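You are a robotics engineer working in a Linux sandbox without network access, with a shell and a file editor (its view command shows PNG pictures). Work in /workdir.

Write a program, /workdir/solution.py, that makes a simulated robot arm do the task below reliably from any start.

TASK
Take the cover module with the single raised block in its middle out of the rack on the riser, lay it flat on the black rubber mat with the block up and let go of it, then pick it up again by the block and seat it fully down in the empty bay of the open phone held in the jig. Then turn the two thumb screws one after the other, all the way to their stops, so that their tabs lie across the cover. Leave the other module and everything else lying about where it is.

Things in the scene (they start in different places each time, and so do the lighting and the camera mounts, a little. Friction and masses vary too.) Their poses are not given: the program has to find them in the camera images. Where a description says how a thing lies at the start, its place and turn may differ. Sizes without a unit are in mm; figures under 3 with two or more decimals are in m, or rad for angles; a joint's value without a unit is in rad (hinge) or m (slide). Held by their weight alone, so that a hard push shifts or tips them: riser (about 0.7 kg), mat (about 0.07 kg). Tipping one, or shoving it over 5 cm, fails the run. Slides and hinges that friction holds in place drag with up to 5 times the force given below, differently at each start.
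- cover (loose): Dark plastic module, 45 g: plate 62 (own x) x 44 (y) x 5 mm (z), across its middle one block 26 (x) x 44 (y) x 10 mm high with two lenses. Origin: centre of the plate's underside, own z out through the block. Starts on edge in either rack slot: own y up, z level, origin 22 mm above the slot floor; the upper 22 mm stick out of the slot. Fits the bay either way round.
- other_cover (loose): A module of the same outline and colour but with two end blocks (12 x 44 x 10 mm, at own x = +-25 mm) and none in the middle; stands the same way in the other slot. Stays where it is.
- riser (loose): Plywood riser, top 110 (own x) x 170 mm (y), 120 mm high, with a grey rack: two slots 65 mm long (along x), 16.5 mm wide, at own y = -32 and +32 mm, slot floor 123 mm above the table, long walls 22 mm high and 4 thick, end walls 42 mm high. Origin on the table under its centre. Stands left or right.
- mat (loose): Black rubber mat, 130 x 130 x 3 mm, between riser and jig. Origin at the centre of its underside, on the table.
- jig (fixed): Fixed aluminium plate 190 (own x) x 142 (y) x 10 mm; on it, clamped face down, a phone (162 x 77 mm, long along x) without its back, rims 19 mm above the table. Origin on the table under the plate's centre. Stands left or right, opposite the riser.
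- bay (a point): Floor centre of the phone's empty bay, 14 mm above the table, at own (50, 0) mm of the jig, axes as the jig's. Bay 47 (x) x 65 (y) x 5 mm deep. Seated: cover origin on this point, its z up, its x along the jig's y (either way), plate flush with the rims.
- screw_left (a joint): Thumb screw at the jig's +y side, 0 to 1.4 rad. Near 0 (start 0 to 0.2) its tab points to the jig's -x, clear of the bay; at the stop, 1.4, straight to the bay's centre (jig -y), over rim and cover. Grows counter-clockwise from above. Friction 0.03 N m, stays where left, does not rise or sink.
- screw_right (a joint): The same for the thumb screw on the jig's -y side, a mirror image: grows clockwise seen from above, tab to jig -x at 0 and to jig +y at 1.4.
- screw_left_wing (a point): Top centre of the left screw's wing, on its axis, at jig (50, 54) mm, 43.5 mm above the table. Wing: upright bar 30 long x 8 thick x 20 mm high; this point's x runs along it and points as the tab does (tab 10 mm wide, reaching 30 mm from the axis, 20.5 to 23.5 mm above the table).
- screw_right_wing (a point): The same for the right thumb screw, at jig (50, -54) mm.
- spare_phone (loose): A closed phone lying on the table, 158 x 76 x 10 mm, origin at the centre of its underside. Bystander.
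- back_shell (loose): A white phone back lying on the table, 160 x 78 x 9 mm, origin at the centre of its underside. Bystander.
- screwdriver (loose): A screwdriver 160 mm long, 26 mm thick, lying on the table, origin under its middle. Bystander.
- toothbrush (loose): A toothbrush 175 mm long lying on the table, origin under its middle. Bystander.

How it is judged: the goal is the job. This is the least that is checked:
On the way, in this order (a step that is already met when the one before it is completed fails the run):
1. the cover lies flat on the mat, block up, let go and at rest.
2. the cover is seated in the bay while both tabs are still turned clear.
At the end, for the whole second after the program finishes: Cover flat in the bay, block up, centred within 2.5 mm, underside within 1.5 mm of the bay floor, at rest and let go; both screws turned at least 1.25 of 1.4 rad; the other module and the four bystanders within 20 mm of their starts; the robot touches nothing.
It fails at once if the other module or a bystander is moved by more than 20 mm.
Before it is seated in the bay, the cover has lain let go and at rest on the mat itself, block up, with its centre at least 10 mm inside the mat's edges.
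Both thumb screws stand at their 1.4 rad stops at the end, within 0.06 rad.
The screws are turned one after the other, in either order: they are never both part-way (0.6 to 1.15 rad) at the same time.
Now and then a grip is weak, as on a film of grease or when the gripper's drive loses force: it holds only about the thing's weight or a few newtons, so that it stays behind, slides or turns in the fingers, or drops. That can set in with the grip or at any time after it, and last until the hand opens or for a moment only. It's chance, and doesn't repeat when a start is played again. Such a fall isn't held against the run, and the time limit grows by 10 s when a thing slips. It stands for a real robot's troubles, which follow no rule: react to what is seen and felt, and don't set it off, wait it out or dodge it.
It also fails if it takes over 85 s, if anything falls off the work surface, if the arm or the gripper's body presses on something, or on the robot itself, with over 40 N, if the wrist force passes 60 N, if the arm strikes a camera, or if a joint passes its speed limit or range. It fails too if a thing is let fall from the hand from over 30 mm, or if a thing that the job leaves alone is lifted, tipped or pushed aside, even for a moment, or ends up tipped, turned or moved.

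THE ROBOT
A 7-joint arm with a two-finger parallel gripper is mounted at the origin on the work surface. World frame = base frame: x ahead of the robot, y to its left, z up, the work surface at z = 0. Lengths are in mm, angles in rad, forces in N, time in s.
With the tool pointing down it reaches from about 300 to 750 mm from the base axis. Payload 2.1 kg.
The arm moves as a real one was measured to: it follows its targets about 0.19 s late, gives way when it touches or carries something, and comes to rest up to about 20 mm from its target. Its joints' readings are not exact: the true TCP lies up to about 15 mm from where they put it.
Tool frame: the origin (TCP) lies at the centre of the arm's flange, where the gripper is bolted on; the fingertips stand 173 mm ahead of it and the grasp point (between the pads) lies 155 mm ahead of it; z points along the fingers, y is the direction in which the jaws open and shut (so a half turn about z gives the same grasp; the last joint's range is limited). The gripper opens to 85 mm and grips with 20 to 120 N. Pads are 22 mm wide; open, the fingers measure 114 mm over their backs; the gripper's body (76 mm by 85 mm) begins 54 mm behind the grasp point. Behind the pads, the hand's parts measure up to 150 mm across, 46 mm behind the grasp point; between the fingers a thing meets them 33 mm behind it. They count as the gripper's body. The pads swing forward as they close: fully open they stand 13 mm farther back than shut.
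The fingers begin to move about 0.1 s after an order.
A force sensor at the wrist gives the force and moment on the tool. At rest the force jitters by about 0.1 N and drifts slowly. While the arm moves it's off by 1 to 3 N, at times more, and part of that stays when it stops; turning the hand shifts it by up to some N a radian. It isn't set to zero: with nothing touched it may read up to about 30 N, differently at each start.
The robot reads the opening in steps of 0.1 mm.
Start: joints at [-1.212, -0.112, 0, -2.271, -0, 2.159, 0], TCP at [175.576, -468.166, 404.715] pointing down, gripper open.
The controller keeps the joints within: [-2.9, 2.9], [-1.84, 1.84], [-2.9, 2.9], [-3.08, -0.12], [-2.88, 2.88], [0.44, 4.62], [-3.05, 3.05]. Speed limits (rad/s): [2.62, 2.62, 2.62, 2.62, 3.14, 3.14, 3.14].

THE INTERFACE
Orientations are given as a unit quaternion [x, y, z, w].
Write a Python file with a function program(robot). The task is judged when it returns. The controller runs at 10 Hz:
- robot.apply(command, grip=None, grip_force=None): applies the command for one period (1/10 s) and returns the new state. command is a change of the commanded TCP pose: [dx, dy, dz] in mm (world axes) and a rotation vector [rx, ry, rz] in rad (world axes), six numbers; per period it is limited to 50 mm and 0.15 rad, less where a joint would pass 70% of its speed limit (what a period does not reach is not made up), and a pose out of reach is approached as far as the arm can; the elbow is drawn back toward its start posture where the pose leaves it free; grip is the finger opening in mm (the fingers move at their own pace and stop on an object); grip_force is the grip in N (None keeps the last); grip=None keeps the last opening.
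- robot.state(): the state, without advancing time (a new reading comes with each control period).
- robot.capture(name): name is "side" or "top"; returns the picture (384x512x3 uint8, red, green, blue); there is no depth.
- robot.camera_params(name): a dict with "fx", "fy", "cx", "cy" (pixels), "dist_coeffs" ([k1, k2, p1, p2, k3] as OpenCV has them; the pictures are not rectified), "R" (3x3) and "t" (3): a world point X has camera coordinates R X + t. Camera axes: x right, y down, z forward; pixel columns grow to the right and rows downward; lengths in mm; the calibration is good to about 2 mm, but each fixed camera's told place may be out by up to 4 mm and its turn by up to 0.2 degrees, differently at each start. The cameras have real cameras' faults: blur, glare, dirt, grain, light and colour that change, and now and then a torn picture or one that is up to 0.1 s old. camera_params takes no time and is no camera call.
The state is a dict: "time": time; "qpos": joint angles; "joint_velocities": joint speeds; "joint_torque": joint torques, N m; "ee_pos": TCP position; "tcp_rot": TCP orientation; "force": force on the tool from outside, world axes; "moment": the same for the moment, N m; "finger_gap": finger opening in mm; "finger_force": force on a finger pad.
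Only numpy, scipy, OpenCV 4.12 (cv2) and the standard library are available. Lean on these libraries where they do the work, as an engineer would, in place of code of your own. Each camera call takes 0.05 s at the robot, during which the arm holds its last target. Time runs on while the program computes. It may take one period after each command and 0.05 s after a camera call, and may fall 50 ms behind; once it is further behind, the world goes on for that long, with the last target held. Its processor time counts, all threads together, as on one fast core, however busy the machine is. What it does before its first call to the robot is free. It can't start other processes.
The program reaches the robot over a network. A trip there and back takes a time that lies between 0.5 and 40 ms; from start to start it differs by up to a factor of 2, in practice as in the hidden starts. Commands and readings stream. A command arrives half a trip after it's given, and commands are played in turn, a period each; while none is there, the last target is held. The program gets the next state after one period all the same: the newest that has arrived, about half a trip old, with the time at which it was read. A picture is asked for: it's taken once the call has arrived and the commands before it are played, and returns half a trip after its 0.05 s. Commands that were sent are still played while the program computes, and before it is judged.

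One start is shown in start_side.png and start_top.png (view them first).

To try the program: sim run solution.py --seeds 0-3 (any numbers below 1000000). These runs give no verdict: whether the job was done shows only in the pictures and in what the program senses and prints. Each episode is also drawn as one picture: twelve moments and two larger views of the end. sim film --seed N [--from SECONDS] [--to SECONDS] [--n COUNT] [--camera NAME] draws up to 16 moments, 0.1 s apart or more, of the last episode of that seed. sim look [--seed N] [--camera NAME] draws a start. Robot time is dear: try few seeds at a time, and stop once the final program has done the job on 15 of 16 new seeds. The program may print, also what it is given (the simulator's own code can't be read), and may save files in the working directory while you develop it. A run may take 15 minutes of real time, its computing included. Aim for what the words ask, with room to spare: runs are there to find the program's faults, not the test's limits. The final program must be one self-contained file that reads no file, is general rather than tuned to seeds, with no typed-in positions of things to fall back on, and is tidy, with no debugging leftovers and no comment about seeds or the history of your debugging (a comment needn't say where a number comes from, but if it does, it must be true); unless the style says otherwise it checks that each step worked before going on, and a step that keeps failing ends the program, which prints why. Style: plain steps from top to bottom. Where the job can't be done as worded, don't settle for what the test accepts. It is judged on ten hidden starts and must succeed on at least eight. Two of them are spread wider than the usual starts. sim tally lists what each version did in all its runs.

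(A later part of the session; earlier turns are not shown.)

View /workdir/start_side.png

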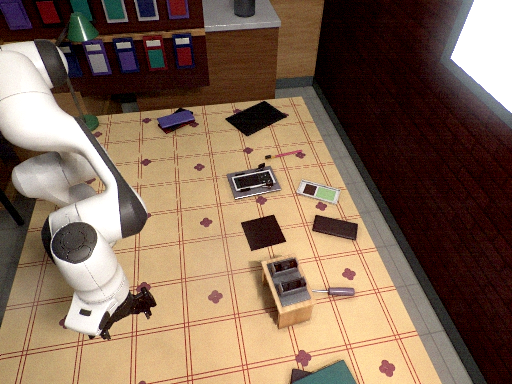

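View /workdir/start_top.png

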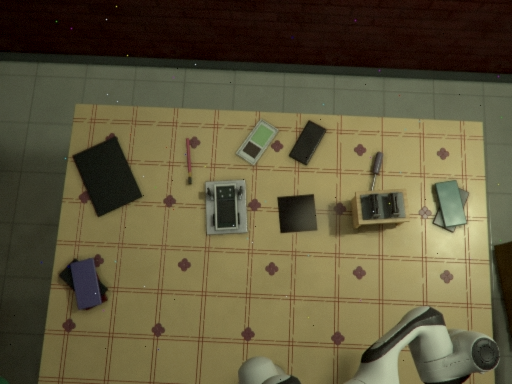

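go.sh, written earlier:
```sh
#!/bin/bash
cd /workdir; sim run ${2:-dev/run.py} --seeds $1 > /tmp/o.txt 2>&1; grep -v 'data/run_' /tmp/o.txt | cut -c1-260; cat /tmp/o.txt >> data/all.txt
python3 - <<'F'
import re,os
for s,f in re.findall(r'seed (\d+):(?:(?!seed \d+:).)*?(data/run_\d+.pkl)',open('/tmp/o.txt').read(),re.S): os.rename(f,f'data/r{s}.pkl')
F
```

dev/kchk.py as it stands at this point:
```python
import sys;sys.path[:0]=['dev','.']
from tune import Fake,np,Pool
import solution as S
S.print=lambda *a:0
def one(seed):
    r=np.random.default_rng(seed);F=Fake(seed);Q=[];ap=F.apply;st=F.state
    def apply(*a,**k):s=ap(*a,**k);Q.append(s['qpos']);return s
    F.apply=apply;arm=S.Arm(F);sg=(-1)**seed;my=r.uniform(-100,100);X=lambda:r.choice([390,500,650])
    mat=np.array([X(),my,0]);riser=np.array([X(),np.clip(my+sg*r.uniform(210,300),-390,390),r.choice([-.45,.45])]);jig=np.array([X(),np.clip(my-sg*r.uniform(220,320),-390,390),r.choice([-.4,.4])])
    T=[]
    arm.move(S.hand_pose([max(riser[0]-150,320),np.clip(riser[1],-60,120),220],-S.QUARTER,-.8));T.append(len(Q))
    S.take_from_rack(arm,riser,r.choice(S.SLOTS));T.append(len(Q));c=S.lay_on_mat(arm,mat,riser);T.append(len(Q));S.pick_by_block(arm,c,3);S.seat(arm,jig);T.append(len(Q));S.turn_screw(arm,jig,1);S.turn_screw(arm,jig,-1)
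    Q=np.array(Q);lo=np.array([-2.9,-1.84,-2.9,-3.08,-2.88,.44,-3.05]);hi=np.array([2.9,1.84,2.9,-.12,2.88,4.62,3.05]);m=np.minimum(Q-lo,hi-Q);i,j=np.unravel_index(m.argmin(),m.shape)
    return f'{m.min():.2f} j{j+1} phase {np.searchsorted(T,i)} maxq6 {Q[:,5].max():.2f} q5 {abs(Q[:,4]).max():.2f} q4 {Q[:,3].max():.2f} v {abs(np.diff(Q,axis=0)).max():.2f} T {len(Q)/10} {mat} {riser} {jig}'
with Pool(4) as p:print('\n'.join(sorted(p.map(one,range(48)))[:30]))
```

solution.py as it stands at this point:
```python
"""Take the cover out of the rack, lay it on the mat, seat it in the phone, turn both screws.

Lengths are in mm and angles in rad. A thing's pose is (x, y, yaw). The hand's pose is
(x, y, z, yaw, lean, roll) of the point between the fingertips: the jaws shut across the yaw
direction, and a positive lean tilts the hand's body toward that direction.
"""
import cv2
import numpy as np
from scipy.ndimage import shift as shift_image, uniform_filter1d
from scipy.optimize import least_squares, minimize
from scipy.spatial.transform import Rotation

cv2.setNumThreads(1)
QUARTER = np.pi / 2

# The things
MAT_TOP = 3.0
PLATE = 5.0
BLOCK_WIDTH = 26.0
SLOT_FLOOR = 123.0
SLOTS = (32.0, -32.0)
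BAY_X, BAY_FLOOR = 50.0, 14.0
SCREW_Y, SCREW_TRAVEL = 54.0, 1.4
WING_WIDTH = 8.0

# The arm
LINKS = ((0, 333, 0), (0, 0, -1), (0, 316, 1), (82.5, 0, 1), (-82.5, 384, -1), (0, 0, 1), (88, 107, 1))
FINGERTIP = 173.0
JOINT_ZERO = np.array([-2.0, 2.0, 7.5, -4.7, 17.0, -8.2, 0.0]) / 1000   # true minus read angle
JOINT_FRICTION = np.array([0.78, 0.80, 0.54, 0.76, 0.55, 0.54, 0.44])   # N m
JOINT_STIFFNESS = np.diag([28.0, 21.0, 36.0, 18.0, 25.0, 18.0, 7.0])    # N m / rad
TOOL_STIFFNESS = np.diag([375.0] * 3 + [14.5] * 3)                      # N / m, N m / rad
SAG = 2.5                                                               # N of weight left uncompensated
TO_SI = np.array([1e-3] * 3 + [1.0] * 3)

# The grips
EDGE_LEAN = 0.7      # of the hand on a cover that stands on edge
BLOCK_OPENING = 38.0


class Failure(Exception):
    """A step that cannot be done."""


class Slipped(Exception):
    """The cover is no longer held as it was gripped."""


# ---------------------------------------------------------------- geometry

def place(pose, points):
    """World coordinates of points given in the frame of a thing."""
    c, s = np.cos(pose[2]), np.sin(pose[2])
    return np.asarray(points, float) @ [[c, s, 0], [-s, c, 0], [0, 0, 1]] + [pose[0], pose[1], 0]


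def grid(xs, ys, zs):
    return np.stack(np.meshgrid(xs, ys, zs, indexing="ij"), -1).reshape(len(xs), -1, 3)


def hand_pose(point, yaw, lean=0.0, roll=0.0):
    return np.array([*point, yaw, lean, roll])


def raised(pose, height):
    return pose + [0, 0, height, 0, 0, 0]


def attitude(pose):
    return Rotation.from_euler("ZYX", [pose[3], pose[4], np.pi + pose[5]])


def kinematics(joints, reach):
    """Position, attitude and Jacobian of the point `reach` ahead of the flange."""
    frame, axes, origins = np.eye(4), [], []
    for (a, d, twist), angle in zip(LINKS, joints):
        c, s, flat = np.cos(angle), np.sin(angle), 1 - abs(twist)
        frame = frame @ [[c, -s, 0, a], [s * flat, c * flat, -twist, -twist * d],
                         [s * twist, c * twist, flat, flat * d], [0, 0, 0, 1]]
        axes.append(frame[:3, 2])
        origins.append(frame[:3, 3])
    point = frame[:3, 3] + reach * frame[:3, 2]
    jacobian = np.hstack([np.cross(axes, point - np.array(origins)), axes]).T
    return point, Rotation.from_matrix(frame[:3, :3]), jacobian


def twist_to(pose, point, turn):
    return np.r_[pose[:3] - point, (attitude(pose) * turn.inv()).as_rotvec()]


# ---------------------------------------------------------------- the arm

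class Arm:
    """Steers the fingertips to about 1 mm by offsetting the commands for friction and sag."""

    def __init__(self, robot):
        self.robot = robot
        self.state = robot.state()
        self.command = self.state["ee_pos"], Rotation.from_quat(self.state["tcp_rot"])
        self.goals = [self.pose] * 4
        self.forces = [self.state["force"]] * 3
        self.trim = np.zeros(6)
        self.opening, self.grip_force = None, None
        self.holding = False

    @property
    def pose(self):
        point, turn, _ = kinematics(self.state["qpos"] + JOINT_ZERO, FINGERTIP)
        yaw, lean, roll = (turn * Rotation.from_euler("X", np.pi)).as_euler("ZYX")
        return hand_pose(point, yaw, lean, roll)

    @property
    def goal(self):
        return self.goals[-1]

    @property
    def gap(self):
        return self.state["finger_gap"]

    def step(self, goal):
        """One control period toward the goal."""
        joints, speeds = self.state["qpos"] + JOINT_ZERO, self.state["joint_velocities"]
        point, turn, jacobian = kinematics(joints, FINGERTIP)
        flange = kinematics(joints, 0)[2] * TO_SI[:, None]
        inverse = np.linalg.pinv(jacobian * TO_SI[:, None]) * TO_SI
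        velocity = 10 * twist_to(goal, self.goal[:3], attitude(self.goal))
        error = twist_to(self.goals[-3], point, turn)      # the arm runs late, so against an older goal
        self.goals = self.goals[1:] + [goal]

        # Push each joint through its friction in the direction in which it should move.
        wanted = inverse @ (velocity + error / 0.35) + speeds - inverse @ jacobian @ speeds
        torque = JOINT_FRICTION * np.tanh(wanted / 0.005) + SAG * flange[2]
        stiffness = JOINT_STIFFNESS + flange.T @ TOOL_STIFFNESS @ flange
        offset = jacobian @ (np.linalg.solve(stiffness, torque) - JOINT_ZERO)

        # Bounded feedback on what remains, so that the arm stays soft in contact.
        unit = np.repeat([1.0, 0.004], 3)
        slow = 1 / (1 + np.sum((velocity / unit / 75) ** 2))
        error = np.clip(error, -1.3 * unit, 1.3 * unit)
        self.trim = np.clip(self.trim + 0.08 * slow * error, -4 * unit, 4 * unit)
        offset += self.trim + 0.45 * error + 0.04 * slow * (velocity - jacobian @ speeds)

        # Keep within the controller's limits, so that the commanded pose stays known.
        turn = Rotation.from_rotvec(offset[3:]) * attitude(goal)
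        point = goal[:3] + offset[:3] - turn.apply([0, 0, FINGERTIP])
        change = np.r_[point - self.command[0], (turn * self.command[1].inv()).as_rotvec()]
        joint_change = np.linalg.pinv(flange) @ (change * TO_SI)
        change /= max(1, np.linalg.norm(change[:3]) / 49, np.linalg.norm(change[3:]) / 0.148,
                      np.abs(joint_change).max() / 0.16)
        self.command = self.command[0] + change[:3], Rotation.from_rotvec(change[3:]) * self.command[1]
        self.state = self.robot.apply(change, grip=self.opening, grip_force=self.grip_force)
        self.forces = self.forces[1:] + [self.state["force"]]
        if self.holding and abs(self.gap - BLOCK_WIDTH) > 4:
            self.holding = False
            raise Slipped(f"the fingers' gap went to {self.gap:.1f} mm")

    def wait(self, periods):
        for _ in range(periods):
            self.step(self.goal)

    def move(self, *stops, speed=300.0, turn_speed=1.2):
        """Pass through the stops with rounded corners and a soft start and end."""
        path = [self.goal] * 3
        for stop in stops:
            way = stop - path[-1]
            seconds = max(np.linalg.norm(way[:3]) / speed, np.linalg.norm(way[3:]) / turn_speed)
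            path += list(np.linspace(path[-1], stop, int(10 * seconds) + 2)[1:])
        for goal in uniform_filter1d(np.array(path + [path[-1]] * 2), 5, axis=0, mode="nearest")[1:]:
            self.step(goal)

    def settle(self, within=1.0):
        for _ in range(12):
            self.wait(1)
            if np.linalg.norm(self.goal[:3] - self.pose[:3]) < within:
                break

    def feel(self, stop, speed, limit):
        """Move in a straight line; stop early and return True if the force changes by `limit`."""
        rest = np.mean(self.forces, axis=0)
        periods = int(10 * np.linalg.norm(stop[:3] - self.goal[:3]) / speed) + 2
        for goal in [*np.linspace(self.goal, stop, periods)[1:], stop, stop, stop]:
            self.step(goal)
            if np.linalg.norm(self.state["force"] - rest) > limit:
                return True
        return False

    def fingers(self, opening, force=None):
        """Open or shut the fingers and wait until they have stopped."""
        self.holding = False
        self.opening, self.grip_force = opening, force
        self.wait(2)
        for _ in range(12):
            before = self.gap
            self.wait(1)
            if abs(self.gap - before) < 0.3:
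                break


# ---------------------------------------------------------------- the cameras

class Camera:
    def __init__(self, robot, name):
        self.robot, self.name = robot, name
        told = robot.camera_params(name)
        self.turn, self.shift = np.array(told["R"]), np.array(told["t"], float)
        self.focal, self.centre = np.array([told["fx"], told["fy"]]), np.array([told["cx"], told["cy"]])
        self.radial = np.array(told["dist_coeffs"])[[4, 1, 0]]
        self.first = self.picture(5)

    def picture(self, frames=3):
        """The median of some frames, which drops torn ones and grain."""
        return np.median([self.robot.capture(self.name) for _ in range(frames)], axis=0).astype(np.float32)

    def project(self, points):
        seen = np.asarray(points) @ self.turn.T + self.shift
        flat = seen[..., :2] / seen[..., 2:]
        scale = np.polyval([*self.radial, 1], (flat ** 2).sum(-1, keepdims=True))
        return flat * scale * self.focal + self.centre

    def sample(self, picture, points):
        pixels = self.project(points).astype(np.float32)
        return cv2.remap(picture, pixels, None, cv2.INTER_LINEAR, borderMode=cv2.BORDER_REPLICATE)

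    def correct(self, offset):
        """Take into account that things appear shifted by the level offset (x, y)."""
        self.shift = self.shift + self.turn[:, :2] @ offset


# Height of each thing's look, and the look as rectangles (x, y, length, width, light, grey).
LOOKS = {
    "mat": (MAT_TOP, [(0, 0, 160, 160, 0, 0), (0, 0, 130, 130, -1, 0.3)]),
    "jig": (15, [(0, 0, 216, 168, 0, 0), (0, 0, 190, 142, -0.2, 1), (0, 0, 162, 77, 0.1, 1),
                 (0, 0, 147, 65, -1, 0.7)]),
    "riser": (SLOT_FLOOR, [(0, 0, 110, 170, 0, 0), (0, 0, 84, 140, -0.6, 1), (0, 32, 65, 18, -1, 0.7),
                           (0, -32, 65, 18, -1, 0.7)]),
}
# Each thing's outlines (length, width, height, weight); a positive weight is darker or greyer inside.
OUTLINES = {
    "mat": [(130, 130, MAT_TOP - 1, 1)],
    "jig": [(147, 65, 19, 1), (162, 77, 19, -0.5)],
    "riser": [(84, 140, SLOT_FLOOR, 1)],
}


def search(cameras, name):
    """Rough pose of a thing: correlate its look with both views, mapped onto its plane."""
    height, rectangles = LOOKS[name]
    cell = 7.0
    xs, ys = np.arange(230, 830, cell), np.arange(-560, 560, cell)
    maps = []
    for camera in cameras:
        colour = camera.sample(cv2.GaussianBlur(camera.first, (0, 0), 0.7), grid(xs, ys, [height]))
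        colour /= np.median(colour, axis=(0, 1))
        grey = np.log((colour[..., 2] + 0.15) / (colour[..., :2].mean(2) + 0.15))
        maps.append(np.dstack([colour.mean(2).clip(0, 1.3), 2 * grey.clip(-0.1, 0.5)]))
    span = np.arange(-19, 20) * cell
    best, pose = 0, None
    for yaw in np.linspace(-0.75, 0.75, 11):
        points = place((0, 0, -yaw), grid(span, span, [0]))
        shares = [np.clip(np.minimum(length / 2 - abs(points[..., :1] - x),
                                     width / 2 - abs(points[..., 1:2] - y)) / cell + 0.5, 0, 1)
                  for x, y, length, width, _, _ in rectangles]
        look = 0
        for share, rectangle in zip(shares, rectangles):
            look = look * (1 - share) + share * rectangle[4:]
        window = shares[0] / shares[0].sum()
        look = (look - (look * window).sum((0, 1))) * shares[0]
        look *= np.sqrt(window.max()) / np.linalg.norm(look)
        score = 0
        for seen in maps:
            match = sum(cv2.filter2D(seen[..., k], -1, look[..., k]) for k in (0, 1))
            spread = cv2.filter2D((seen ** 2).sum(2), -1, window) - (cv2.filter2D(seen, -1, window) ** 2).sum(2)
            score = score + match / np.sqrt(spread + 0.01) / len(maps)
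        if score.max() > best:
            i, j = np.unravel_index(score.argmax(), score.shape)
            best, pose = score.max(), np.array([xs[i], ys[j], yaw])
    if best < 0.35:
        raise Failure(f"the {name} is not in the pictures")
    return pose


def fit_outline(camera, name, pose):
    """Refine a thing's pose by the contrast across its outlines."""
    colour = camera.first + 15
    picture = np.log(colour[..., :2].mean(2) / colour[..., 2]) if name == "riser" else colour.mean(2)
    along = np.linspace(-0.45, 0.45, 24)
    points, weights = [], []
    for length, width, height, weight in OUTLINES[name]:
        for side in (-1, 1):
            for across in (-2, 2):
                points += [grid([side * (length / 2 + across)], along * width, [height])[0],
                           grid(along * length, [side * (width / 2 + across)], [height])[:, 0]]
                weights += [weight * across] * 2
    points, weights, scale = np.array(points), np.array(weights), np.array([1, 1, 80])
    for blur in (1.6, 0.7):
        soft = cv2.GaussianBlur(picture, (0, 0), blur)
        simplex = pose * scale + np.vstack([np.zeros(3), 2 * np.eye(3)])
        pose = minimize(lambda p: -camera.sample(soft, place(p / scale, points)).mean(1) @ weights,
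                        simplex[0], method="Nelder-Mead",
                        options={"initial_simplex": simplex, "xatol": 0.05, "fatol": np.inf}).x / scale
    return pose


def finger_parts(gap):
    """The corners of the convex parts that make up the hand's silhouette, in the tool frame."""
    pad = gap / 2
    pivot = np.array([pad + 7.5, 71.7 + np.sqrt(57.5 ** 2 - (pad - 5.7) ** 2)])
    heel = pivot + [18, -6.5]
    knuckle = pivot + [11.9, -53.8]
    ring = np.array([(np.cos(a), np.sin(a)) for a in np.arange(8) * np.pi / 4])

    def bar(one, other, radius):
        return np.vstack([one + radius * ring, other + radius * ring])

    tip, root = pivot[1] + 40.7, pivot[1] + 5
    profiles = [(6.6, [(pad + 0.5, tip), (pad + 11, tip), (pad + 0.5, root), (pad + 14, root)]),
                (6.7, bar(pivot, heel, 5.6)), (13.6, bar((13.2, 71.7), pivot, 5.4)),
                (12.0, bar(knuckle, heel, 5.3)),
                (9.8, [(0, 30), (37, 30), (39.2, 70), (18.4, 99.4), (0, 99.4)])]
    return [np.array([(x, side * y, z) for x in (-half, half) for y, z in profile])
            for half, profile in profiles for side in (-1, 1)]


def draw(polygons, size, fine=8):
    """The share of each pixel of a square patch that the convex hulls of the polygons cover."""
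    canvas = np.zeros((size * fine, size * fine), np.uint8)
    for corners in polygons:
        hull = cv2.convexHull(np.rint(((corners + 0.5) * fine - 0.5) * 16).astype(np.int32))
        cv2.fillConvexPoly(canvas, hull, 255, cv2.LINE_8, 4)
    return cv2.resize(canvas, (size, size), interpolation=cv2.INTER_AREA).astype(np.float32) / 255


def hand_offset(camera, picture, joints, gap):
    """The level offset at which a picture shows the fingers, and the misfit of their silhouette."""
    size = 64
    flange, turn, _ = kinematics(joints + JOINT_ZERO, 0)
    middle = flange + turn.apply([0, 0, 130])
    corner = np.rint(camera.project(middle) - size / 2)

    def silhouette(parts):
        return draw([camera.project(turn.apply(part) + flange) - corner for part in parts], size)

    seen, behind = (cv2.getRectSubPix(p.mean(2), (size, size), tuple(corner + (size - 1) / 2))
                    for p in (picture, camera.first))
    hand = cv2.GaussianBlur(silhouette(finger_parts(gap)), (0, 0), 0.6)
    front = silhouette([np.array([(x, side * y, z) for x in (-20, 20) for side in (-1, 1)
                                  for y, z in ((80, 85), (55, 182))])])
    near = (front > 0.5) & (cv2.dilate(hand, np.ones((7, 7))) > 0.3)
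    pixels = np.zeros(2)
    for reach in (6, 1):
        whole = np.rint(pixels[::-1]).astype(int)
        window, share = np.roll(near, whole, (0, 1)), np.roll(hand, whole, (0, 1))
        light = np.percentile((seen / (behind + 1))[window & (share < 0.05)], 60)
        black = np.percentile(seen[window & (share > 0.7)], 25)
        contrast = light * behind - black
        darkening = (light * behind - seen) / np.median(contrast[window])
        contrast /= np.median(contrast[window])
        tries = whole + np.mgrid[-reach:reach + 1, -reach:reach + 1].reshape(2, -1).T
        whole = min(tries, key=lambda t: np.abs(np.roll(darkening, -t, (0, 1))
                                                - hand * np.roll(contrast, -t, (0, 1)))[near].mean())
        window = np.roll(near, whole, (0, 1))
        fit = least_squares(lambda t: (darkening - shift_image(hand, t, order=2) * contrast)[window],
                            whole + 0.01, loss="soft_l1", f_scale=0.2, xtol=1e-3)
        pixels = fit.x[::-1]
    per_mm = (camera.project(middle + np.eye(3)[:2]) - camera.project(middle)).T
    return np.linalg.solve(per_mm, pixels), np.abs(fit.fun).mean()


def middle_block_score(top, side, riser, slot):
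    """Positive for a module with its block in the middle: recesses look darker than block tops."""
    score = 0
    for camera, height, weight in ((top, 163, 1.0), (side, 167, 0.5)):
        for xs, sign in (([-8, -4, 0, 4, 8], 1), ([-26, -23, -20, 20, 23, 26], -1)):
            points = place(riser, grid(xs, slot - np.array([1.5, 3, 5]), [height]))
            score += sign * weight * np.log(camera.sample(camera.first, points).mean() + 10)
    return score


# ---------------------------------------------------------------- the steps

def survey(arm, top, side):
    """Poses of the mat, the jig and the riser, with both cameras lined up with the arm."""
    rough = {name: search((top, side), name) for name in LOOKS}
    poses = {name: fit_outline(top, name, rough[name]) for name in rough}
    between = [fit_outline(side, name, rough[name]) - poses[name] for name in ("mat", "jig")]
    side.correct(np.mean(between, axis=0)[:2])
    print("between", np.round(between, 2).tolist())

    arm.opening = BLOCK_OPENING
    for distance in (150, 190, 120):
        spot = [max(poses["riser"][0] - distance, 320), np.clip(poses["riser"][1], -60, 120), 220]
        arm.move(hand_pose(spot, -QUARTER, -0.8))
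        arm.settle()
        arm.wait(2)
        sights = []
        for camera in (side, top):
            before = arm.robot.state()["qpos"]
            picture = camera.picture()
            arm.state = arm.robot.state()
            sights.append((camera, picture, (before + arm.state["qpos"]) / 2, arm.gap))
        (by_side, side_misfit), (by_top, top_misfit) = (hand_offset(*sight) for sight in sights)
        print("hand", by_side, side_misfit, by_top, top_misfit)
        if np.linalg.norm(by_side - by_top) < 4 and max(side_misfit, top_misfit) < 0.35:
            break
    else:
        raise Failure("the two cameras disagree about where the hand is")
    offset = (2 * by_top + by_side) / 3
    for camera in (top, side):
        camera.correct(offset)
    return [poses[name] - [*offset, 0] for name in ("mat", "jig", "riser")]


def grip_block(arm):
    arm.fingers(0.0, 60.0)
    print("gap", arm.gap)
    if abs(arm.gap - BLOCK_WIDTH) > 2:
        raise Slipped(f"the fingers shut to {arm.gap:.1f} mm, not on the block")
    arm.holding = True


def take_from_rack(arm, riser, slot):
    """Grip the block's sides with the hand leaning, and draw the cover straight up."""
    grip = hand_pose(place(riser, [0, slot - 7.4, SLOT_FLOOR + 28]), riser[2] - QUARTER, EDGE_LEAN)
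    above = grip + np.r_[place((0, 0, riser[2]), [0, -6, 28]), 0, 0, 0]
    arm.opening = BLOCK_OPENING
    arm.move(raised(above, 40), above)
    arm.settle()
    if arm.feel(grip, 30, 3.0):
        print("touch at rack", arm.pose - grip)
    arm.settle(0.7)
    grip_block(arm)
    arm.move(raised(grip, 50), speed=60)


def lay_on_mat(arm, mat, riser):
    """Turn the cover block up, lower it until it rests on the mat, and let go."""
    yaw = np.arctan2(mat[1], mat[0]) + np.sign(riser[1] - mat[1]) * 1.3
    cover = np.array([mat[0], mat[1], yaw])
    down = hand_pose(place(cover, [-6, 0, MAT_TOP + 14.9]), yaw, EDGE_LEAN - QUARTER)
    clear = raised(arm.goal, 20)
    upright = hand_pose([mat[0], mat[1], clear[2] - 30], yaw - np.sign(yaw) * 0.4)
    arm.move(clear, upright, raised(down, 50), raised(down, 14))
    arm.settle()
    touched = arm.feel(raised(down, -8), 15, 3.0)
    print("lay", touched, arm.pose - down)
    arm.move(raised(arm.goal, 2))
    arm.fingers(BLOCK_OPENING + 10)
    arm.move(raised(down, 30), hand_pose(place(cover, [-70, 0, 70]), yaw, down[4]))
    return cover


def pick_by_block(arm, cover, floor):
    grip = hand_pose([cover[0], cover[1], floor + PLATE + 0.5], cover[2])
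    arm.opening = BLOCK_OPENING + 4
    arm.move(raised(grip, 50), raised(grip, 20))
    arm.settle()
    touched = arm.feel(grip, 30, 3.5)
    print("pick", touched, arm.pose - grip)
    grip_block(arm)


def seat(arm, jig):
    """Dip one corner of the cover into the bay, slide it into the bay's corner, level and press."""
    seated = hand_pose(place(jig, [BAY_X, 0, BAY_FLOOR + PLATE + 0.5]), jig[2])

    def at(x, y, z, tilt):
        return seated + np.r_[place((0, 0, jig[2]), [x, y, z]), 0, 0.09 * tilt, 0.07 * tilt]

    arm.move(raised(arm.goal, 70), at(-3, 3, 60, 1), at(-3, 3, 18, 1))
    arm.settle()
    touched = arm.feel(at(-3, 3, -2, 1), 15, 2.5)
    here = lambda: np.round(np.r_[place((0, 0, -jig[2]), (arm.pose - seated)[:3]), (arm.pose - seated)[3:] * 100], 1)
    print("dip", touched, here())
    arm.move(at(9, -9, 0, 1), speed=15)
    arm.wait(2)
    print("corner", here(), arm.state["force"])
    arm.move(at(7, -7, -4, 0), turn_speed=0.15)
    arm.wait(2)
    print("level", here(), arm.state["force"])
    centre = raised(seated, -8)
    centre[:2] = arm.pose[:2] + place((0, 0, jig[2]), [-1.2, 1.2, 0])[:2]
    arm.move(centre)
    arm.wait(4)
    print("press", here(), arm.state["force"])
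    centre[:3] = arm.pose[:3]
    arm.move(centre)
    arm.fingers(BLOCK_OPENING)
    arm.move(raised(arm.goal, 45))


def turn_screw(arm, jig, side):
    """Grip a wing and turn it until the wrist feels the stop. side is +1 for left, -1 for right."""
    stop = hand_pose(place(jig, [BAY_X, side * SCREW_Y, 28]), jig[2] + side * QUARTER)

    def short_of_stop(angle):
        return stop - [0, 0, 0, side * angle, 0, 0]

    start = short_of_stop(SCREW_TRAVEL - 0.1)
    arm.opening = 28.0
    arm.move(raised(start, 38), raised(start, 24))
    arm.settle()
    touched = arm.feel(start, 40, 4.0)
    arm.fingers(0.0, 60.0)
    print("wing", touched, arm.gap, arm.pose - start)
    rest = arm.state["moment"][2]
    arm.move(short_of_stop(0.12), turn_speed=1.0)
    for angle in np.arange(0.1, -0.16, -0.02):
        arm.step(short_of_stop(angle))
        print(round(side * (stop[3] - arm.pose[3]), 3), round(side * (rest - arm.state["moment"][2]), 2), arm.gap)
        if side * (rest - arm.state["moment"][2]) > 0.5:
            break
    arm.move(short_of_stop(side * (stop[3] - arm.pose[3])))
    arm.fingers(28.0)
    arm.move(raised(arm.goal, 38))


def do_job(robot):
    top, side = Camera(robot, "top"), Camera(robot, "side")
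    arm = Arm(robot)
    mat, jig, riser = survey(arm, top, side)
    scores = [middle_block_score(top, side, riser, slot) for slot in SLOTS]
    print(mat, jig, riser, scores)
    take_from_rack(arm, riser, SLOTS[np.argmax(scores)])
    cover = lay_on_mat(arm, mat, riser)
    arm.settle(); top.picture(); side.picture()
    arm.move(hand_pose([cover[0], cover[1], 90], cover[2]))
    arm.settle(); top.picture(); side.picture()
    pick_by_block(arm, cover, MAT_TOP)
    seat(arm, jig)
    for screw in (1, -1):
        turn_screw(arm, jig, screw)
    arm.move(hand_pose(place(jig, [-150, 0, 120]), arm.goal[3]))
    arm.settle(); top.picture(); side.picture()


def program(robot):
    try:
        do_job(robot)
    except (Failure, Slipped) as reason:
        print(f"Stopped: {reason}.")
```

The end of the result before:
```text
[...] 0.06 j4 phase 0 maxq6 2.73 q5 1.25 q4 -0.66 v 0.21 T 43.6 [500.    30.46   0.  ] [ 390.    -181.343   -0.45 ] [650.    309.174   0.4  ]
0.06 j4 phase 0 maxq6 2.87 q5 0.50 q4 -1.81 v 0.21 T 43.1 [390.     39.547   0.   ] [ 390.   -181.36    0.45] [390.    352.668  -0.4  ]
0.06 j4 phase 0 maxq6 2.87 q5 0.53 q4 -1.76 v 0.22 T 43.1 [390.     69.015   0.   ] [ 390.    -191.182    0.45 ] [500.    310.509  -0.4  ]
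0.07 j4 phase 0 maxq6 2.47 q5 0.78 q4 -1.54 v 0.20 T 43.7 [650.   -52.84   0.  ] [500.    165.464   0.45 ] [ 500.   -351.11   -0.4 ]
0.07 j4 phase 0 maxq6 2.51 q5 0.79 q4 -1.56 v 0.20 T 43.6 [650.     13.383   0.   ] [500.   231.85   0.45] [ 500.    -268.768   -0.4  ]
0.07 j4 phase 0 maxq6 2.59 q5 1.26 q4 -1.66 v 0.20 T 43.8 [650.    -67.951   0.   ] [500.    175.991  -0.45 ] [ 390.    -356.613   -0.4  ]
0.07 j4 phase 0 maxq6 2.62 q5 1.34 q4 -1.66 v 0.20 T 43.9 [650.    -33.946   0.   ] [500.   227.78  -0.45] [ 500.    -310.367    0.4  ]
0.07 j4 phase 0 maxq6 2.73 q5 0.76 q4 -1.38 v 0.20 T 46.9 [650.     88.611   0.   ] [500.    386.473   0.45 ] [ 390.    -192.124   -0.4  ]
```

```bash
cd /workdir; python3 - <<'E'
s=open('solution.py').read()
s=s.replace('''    for distance in (150, 190, 120):
        spot = [max(poses["riser"][0] - distance, 320), np.clip(poses["riser"][1], -60, 120), 220]
        arm.move(hand_pose(spot, -QUARTER, -0.8))
''','''    spots = grid(np.arange(390, 600, 30), np.arange(0, 161, 40), [240]).reshape(-1, 3)
    spots = sorted(spots, key=lambda spot: clutter(top, spot) + clutter(side, spot) + spot[0] / 5000)
    arm.move(hand_pose([400, -220, 250], -QUARTER, -0.3), hand_pose(spots[0], -QUARTER, -0.8), speed=420)
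    for spot in spots[:9:4]:
        if spot is not spots[0]:
            arm.move(hand_pose(spot, -QUARTER, -0.8))
''')
s=s.replace('''def middle_block_score''','''def clutter(camera, spot):
    """How much darker than the table the background is behind fingers shown at a spot."""
    behind = camera.sample(camera.first, spot + grid(np.arange(-70, 71, 5), np.arange(-15, 60, 5), [0, 25, 50]))
    table = camera.sample(camera.first, grid(np.arange(300, 700, 10), np.arange(-400, 400, 10), [0]))
    return np.mean(np.clip(1 - behind.mean(2) / np.median(table.mean(2)), 0, 1))


def middle_block_score''')
s=s.replace('''def twist_to''','''def in_reach(pose):
    """Whether the wrist stays well within the stretched arm's length from the shoulder."""
    x, y, z = attitude(pose).inv().apply(pose[:3] - [0, 0, 333]) - [0, 0, FINGERTIP + 107]
    return np.hypot(np.hypot(x, y) - 88, z) < 695


def twist_to''')
s=s.replace('''    grip = hand_pose(place(riser, [0, slot - 7.4, SLOT_FLOOR + 28]), riser[2] - QUARTER, EDGE_LEAN)
''','''    for lean in (0.7, 0.6, 0.5, 0.45):
        point = [0, slot + 1.3 - 11 * np.cos(lean), SLOT_FLOOR + 28]
        grip = hand_pose(place(riser, point), riser[2] - QUARTER, lean)
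        if in_reach(raised(grip, 50)):
            break
''').replace("arm.move(raised(above, 40), above)","arm.move(raised(above, 25), above)")
s=s.replace('''    down = hand_pose(place(cover, [-6, 0, MAT_TOP + 14.9]), yaw, EDGE_LEAN - QUARTER)
    clear = raised(arm.goal, 20)
''','''    lean = arm.goal[4]
    down = hand_pose(place(cover, [-6, 0, MAT_TOP + PLATE + 1.2 + 11 * np.cos(lean)]), yaw, lean - QUARTER)
    clear = arm.goal + [0, 0, 20, 0, -0.15, 0]
''').replace("EDGE_LEAN = 0.7      # of the hand on a cover that stands on edge\n","")
open('solution.py','w').write(s)
s=open('dev/kchk.py').read()
s=s.replace("arm.move(S.hand_pose([max(riser[0]-150,320),np.clip(riser[1],-60,120),220],-S.QUARTER,-.8))","arm.move(S.hand_pose([400,-220,250],-S.QUARTER,-.3),S.hand_pose([r.choice([390,570]),r.choice([0,160]),240],-S.QUARTER,-.8),speed=420)").replace("390,500,650","390,500,630")
open('dev/kchk.py','w').write(s)
E
OMP_NUM_THREADS=1 python3 dev/kchk.py | head -20; dev/go.sh 2-3
```

```text
-0.08 j4 phase 1 maxq6 2.51 q5 1.16 q4 -0.04 v 0.56 T 44.1 [630.      2.364   0.   ] [ 630.   -220.61    0.45] [630.    253.547   0.4  ]
-0.28 j4 phase 4 maxq6 2.50 q5 1.05 q4 0.16 v 0.24 T 44.1 [630.    74.05   0.  ] [ 390.    -190.233    0.45 ] [630.    365.657   0.4  ]
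-19.70 j5 phase 1 maxq6 3.36 q5 22.58 q4 6.47 v 6.69 T 46.7 [630.    72.96   0.  ] [ 630.    -210.033    0.45 ] [390.    300.679   0.4  ]
-211.29 j1 phase 4 maxq6 27.23 q5 99.59 q4 90.26 v 67.41 T 50.1 [630.    90.83   0.  ] [ 630.    -130.507   -0.45 ] [630.  390.   -0.4]
-598.63 j4 phase 2 maxq6 17.26 q5 600.83 q4 4.57 v 240.55 T 47.7 [500.    -15.924   0.   ] [ 630.    -250.573    0.45 ] [390.   235.13  -0.4 ]
0.15 j4 phase 1 maxq6 2.73 q5 1.31 q4 -1.74 v 0.22 T 44.4 [500.    -26.731   0.   ] [390.   191.24  -0.45] [ 500.    -292.664   -0.4  ]
0.16 j4 phase 1 maxq6 2.73 q5 1.38 q4 -0.96 v 0.23 T 45.4 [500.    -1.68   0.  ] [390.    214.404  -0.45 ] [ 630.    -302.992   -0.4  ]
0.18 j4 phase 1 maxq6 2.74 q5 1.46 q4 -1.60 v 0.23 T 45.3 [500.     27.392   0.   ] [390.   241.08  -0.45] [ 390.    -273.935    0.4  ]
0.20 j7 phase 2 maxq6 2.88 q5 1.26 q4 -0.65 v 0.22 T 43.3 [390.    -34.606   0.   ] [630.    204.078   0.45 ] [ 630.    -341.595   -0.4  ]
0.20 j7 phase 2 maxq6 2.88 q5 1.28 q4 -1.56 v 0.23 T 44.0 [390.    -20.139   0.   ] [630.    215.135  -0.45 ] [ 390.    -337.116    0.4  ]
0.20 j7 phase 2 maxq6 2.88 q5 1.34 q4 -1.71 v 0.22 T 44.5 [390.    -43.985   0.   ] [500.   176.97  -0.45] [ 500.    -304.902   -0.4  ]
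0.21 j7 phase 2 maxq6 2.87 q5 1.67 q4 -1.90 v 0.22 T 44.9 [390.     81.121   0.   ] [390.    315.652  -0.45 ] [ 500.    -232.282    0.4  ]
0.21 j7 phase 2 maxq6 2.91 q5 1.25 q4 -1.49 v 0.25 T 45.1 [390.    45.98   0.  ] [630.    340.753  -0.45 ] [ 390.    -243.072   -0.4  ]
0.22 j4 phase 1 maxq6 2.87 q5 1.57 q4 -1.68 v 0.22 T 44.9 [390.     -2.848   0.   ] [390.    271.987  -0.45 ] [ 500.    -316.105   -0.4  ]
0.22 j7 phase 2 maxq6 2.87 q5 1.24 q4 -1.27 v 0.22 T 45.4 [390.     70.367   0.   ] [630.    349.281   0.45 ] [ 390.    -154.653    0.4  ]
0.22 j7 phase 2 maxq6 2.87 q5 1.27 q4 -1.52 v 0.22 T 43.4 [390.    -99.194   0.   ] [630.    132.652  -0.45 ] [ 500.    -367.604   -0.4  ]
0.22 j7 phase 2 maxq6 2.87 q5 1.29 q4 -2.14 v 0.23 T 45.3 [390.   91.2   0. ] [390.   375.76   0.45] [ 390.   -180.08   -0.4 ]
0.23 j4 phase 2 maxq6 2.88 q5 0.97 q4 -1.64 v 0.24 T 44.1 [390.     39.547   0.   ] [ 390.   -181.36    0.45] [390.    352.668  -0.4  ]
0.23 j4 phase 2 maxq6 2.88 q5 0.99 q4 -1.61 v 0.25 T 44.2 [390.      0.342   0.   ] [ 500.    -221.886   -0.45 ] [390.    278.261  -0.4  ]
0.24 j4 phase 2 maxq6 2.87 q5 0.69 q4 -1.01 v 0.20 T 43.9 [390.     61.001   0.   ] [ 630.    -195.379    0.45 ] [390.    286.394  -0.4  ]
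seed 2: ran (11.44 s, 1.32 s of it while the program computed)
  peaks (forces smoothed over 0.04 s; joint_speed as a share of its limit): {'wrist_N': 12.43, 'joint_speed': 0.51}
  printed:
    1.7 between [[5.02, 1.58, 0.0], [4.61, 2.23, 0.0]]
    5.3 hand [0.16 0.96] 0.14597438 [0.65 1.36] 0.16612828
    5.3 [575.86 -36.63  -0.03] [ 526.15 -292.03   -0.26] [526.02 217.42  -0.24] [np.float32(1.5067003), np.float32(-0.9950955)]
    8.5 touch at rack [ 0.12 -1.45  7.06  0.   -0.    0.  ]
    10.1 gap 22.625
    10.1 take_from_rack raised Slipped('the fingers shut to 22.6 mm, not on the block')
    10.1 Stopped: the fingers shut to 22.6 mm, not on the block.
seed 3: ran (12.07 s, 1.04 s of it while the program computed)
  peaks (forces smoothed over 0.04 s; joint_speed as a share of its limit): {'wrist_N': 7.35, 'joint_speed': 0.55}
  printed:
    1.4 between [[2.93, 2.32, 0.0], [3.55, -0.24, -0.0]]
    4.7 hand [-1.51 -3.46] 0.1913282 [-1.57 -2.38] 0.16591531
    4.7 [557.56 -23.08  -0.03] [535.62 233.88  -0.2 ] [ 508.17 -286.09    0.05] [np.float32(-0.9111233), np.float32(1.1067674)]
    10.8 gap 22.75
    10.8 take_from_rack raised Slipped('the fingers shut to 22.8 mm, not on the block')
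    10.8 Stopped: the fingers shut to 22.8 mm, not on the block.
seed 2 drawn, picture: /workdir/pics/film_29_2.png
seed 3 drawn, picture: /workdir/pics/film_29_3.png
2 run
```

```bash
cd /workdir; cat > dev/lg.py <<'E'
import sys,pickle;sys.path.insert(0,'.')
import solution as S,numpy as np
np.set_printoptions(suppress=True,precision=1,linewidth=220,formatter={'float':lambda x:'%6.1f'%x})
d=pickle.load(open(f'data/r{sys.argv[1]}.pkl','rb'));t0,t1=map(float,sys.argv[2:4]);f0=None
for st,g,grip in d['log']:
    if t0<=st['time']<=t1:
        if f0 is None:f0=st['force'];m0=st['moment']
        p,R,_=S.kinematics(st['qpos']+S.JOINT_ZERO,173);e=-S.twist_to(g,p,R)
        print('%.1f'%st['time'],g[:3],e[:3],e[3:]*100,'F',st['force']-f0,'M',(st['moment']-m0)*10,'%.1f %.0f'%(st['finger_gap'],st['finger_force']),grip)
E
python3 dev/lg.py 2 7.2 11; python3 dev/lg.py 3 8 11; sim film --seed 3 --from 8 --to 11 --n 4 --camera top
```

```text
7.2 [ 530.6  235.7  179.0] [  -2.7   -5.8    2.0] [  -2.5    0.6    0.4] F [   0.0    0.0    0.0] M [   0.0    0.0    0.0] 38.0 0 38.0
7.3 [ 530.6  235.7  179.0] [  -3.4   -3.5   -1.9] [  -1.7    1.3    0.2] F [  -1.5    1.2   -1.0] M [   0.2    0.4    0.4] 38.0 0 38.0
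7.4 [ 530.6  235.7  179.0] [  -1.5   -0.9   -0.3] [  -0.6    0.8   -0.1] F [  -0.5    0.6    0.0] M [   0.9    0.1    0.3] 38.0 0 38.0
7.5 [ 530.6  235.7  179.0] [   0.1   -0.3    0.8] [  -0.3    0.3   -0.1] F [  -0.5    1.1    0.0] M [   0.7    0.1    0.2] 38.0 0 38.0
7.6 [ 530.7  236.3  176.2] [   0.2   -1.3    3.1] [  -0.3    0.2   -0.1] F [  -0.5    0.7    0.1] M [   0.5    0.2    0.2] 38.0 0 38.0
7.7 [ 530.9  236.9  173.4] [   0.5   -1.5    5.4] [  -0.1   -0.1   -0.3] F [  -0.6    0.7   -0.1] M [   0.6    0.2    0.2] 38.0 0 38.0
7.8 [ 531.0  237.5  170.6] [   0.9   -1.2    6.3] [  -0.1   -0.4   -0.4] F [  -1.3    0.0   -0.4] M [   0.6    0.2    0.3] 38.0 0 38.0
7.9 [ 531.2  238.1  167.8] [   0.3   -0.9    6.0] [  -0.2   -0.3   -0.3] F [  -1.0    0.9   -0.1] M [   0.5    0.4    0.3] 38.0 0 38.0
8.0 [ 531.3  238.7  165.0] [  -0.2   -1.0    5.7] [  -0.2   -0.1   -0.2] F [  -0.7    1.5    0.2] M [   0.6    0.4    0.4] 38.0 0 38.0
8.1 [ 531.4  239.2  162.2] [  -0.4   -1.4    5.6] [  -0.2   -0.1   -0.3] F [  -0.6    1.0    0.5] M [   0.5    0.3    0.3] 38.0 0 38.0
8.2 [ 531.6  239.8  159.4] [  -0.5   -1.7    5.5] [  -0.2   -0.1   -0.3] F [  -0.7    1.1   -0.1] M [   0.6    0.3    0.3] 38.0 0 38.0
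8.3 [ 531.7  240.4  156.6] [  -0.6   -1.8    5.6] [  -0.2   -0.1   -0.3] F [  -0.6    1.1    0.2] M [   0.6    0.3    0.3] 38.0 0 38.0
8.4 [ 531.9  241.0  153.8] [  -0.6   -1.6    5.6] [  -0.2   -0.1   -0.2] F [   0.0    0.3   -0.1] M [   0.6    0.3    0.3] 38.0 0 38.0
8.5 [ 532.0  241.6  151.0] [   0.1   -1.4    7.1] [  -0.1   -0.3   -0.2] F [  -3.1   -1.1    5.0] M [   4.2    2.9    3.6] 38.0 3 38.0
8.6 [ 532.0  241.6  151.0] [   0.8   -1.7    7.1] [  -0.0   -0.6   -0.3] F [  -3.4   -1.4    5.3] M [   5.4    2.8    3.9] 38.0 3 38.0
8.7 [ 532.0  241.6  151.0] [   0.9   -1.6    6.8] [  -0.0   -0.6   -0.2] F [  -3.9   -1.4    6.5] M [   6.7    2.4    4.1] 38.0 4 38.0
8.8 [ 532.0  241.6  151.0] [   1.4   -1.7    6.9] [  -0.1   -0.7   -0.2] F [  -4.1   -1.8    6.8] M [   5.9    2.6    3.9] 38.0 4 38.0
8.9 [ 532.0  241.6  151.0] [   1.8   -1.7    6.8] [  -0.1   -0.8   -0.4] F [  -4.0   -1.8    6.7] M [   5.9    2.5    3.9] 38.0 4 38.0
9.0 [ 532.0  241.6  151.0] [   2.2   -1.8    6.8] [  -0.1   -0.8   -0.4] F [  -4.0   -2.0    7.3] M [   6.6    2.3    3.9] 38.0 4 38.0
9.1 [ 532.0  241.6  151.0] [   2.6   -1.9    6.7] [  -0.2   -0.9   -0.5] F [  -3.9   -2.0    7.5] M [   7.1    2.1    3.9] 38.0 4 38.0
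9.2 [ 532.0  241.6  151.0] [   2.9   -1.9    6.7] [  -0.3   -1.0   -0.5] F [  -4.1   -2.0    7.9] M [   7.4    1.8    3.8] 38.0 4 38.0
9.3 [ 532.0  241.6  151.0] [   2.9   -1.9    6.6] [  -0.2   -0.9   -0.4] F [  -4.2   -2.1    8.8] M [   8.1    1.5    3.9] 38.0 5 38.0
9.4 [ 532.0  241.6  151.0] [   2.7   -1.9    6.6] [  -0.0   -0.8   -0.3] F [  -4.1   -2.2    9.2] M [   9.2    1.2    4.1] 38.0 5 38.0
9.5 [ 532.0  241.6  151.0] [   2.7   -1.9    6.5] [   0.0   -0.8   -0.3] F [  -4.2   -2.3    9.2] M [   9.5    0.9    4.0] 38.0 5 38.0
9.6 [ 532.0  241.6  151.0] [   2.7   -1.8    6.5] [  -0.0   -0.9   -0.3] F [  -4.3   -2.5    9.4] M [   8.7    1.3    3.9] 38.0 5 38.0
9.7 [ 532.0  241.6  151.0] [   2.8   -1.8    6.5] [  -0.1   -0.9   -0.4] F [  -4.3   -2.5    9.4] M [   8.9    1.2    4.0] 38.0 5 38.0
9.8 [ 532.0  241.6  151.0] [   2.9   -1.9    6.5] [  -0.2   -0.9   -0.4] F [  -4.4   -2.4    9.5] M [   9.2    1.1    4.0] 38.0 5 0.0
9.9 [ 532.0  241.6  151.0] [   2.1   -1.3    6.3] [  -0.0   -0.7   -0.2] F [  -2.5   -1.3    5.4] M [   9.2   -0.8    1.2] 24.9 19 0.0
10.0 [ 532.0  241.6  151.0] [   2.2   -1.0    6.5] [   0.1   -0.7   -0.3] F [  -4.1   -1.9    9.7] M [  11.3    3.0    4.5] 22.6 58 0.0
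10.1 [ 532.0  241.6  151.0] [   2.2   -1.0    6.4] [   0.0   -0.7   -0.4] F [  -1.6   -0.0    1.9] M [   2.2    2.3    2.6] 22.6 59 0.0
8.1 [ 510.4 -329.9  173.4] [   0.8   -2.3    4.4] [  -0.4   -0.3    0.1] F [   0.0    0.0    0.0] M [   0.0    0.0    0.0] 38.0 0 38.0
8.2 [ 510.4 -329.3  170.6] [   0.8   -2.4    4.9] [  -0.5   -0.3    0.0] F [  -0.3   -0.2   -0.5] M [  -0.1    0.1   -0.0] 38.0 0 38.0
8.3 [ 510.3 -328.7  167.8] [   0.5   -2.0    5.4] [  -0.3   -0.2   -0.1] F [  -0.8    0.3    0.0] M [   0.0    0.1    0.1] 38.0 0 38.0
8.4 [ 510.3 -328.1  165.0] [   0.4   -1.8    5.8] [  -0.3   -0.1   -0.1] F [  -0.5   -0.3    0.2] M [  -0.0    0.1    0.1] 38.0 0 38.0
8.5 [ 510.3 -327.6  162.2] [   1.1   -1.6    5.9] [  -0.3   -0.2   -0.1] F [  -0.1   -0.0    0.0] M [  -0.0    0.0   -0.0] 38.0 0 38.0
8.6 [ 510.2 -327.0  159.4] [   1.4   -1.3    5.6] [  -0.4   -0.1   -0.1] F [   0.3    0.3   -0.5] M [   0.1   -0.1   -0.0] 38.0 0 38.0
8.7 [ 510.2 -326.4  156.6] [   0.8   -1.5    5.3] [  -0.3    0.1   -0.2] F [  -0.4    0.3    0.0] M [   0.1    0.0    0.0] 38.0 0 38.0
8.8 [ 510.2 -325.8  153.8] [   0.4   -1.9    5.3] [  -0.2    0.1   -0.3] F [  -0.7    0.5   -0.4] M [  -0.0    0.1    0.0] 38.0 0 38.0
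8.9 [ 510.1 -325.2  151.0] [   0.1   -2.2    5.6] [  -0.2    0.0   -0.3] F [  -1.3   -0.6    0.6] M [   1.2    1.0    1.0] 38.0 1 38.0
9.0 [ 510.1 -325.2  151.0] [  -0.4   -2.0    4.1] [  -0.1    0.0   -0.2] F [  -0.3   -0.8    0.6] M [   0.9    0.9    0.9] 38.0 1 38.0
9.1 [ 510.1 -325.2  151.0] [  -0.9   -1.6    3.5] [  -0.0    0.1   -0.2] F [  -0.4   -0.2    0.1] M [  -0.2    0.6    0.4] 38.0 0 38.0
9.2 [ 510.1 -325.2  151.0] [  -0.6   -1.6    3.3] [  -0.1    0.1   -0.2] F [  -1.2   -0.7    1.5] M [   1.2    1.9    1.8] 38.0 1 38.0
9.3 [ 510.1 -325.2  151.0] [  -0.1   -1.4    3.2] [  -0.2   -0.0   -0.2] F [  -2.6   -1.4    2.3] M [   1.4    3.8    3.5] 38.0 2 38.0
9.4 [ 510.1 -325.2  151.0] [  -0.4   -1.6    3.2] [  -0.2   -0.1   -0.1] F [  -2.6   -0.8    2.3] M [   2.6    3.6    3.4] 38.0 1 38.0
9.5 [ 510.1 -325.2  151.0] [  -0.6   -1.7    3.1] [  -0.2   -0.0   -0.1] F [  -1.6   -0.6    2.3] M [   3.5    1.8    2.0] 38.0 1 38.0
9.6 [ 510.1 -325.2  151.0] [  -0.6   -1.6    3.1] [  -0.2   -0.1   -0.1] F [  -1.7   -1.0    2.6] M [   3.0    2.1    2.2] 38.0 1 38.0
9.7 [ 510.1 -325.2  151.0] [  -0.3   -1.5    3.2] [  -0.2   -0.1   -0.1] F [  -2.3   -1.6    2.4] M [   1.3    3.6    3.3] 38.0 2 38.0
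9.8 [ 510.1 -325.2  151.0] [  -0.4   -1.6    3.1] [  -0.3   -0.1    0.0] F [  -2.1   -1.3    2.6] M [   1.9    3.2    2.9] 38.0 1 38.0
9.9 [ 510.1 -325.2  151.0] [  -0.6   -1.7    3.1] [  -0.3   -0.1    0.0] F [  -1.7   -0.7    2.4] M [   2.9    2.1    2.1] 38.0 1 38.0
10.0 [ 510.1 -325.2  151.0] [  -0.5   -1.5    3.1] [  -0.2   -0.1    0.0] F [  -1.7   -1.5    2.1] M [   1.7    2.4    2.3] 38.0 1 38.0
10.1 [ 510.1 -325.2  151.0] [  -0.2   -1.4    3.1] [  -0.2   -0.3    0.0] F [  -2.2   -1.5    2.2] M [   0.8    3.6    3.2] 38.0 2 38.0
10.2 [ 510.1 -325.2  151.0] [  -0.5   -1.6    3.0] [  -0.1   -0.3   -0.1] F [  -1.9   -0.8    2.4] M [   3.1    2.6    2.6] 38.0 1 38.0
10.3 [ 510.1 -325.2  151.0] [  -0.5   -1.5    3.0] [  -0.1   -0.2   -0.0] F [  -1.7   -1.3    2.8] M [   2.9    2.2    2.2] 38.0 1 38.0
10.4 [ 510.1 -325.2  151.0] [  -0.4   -1.4    2.9] [  -0.2   -0.2    0.1] F [  -2.5   -2.1    3.5] M [   2.6    2.9    2.8] 38.0 2 38.0
10.5 [ 510.1 -325.2  151.0] [  -0.4   -1.4    2.8] [  -0.3   -0.2    0.2] F [  -2.3   -2.4    4.5] M [   3.4    2.7    2.8] 38.0 2 0.0
10.6 [ 510.1 -325.2  151.0] [   0.1   -0.6    1.7] [  -0.2   -0.1    0.1] F [  -5.1   -3.4   11.4] M [  15.4   11.4    8.5] 24.9 21 0.0
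10.7 [ 510.1 -325.2  151.0] [   0.1   -0.7    2.1] [  -0.2   -0.1   -0.0] F [  -2.3   -0.9    1.8] M [   2.0    5.1    3.8] 22.8 59 0.0
10.8 [ 510.1 -325.2  151.0] [  -0.0   -0.7    2.1] [  -0.1   -0.1   -0.1] F [  -1.2   -0.6    1.5] M [   2.2    2.9    2.0] 22.8 59 0.0
picture: /workdir/pics/part_0_3.png
```

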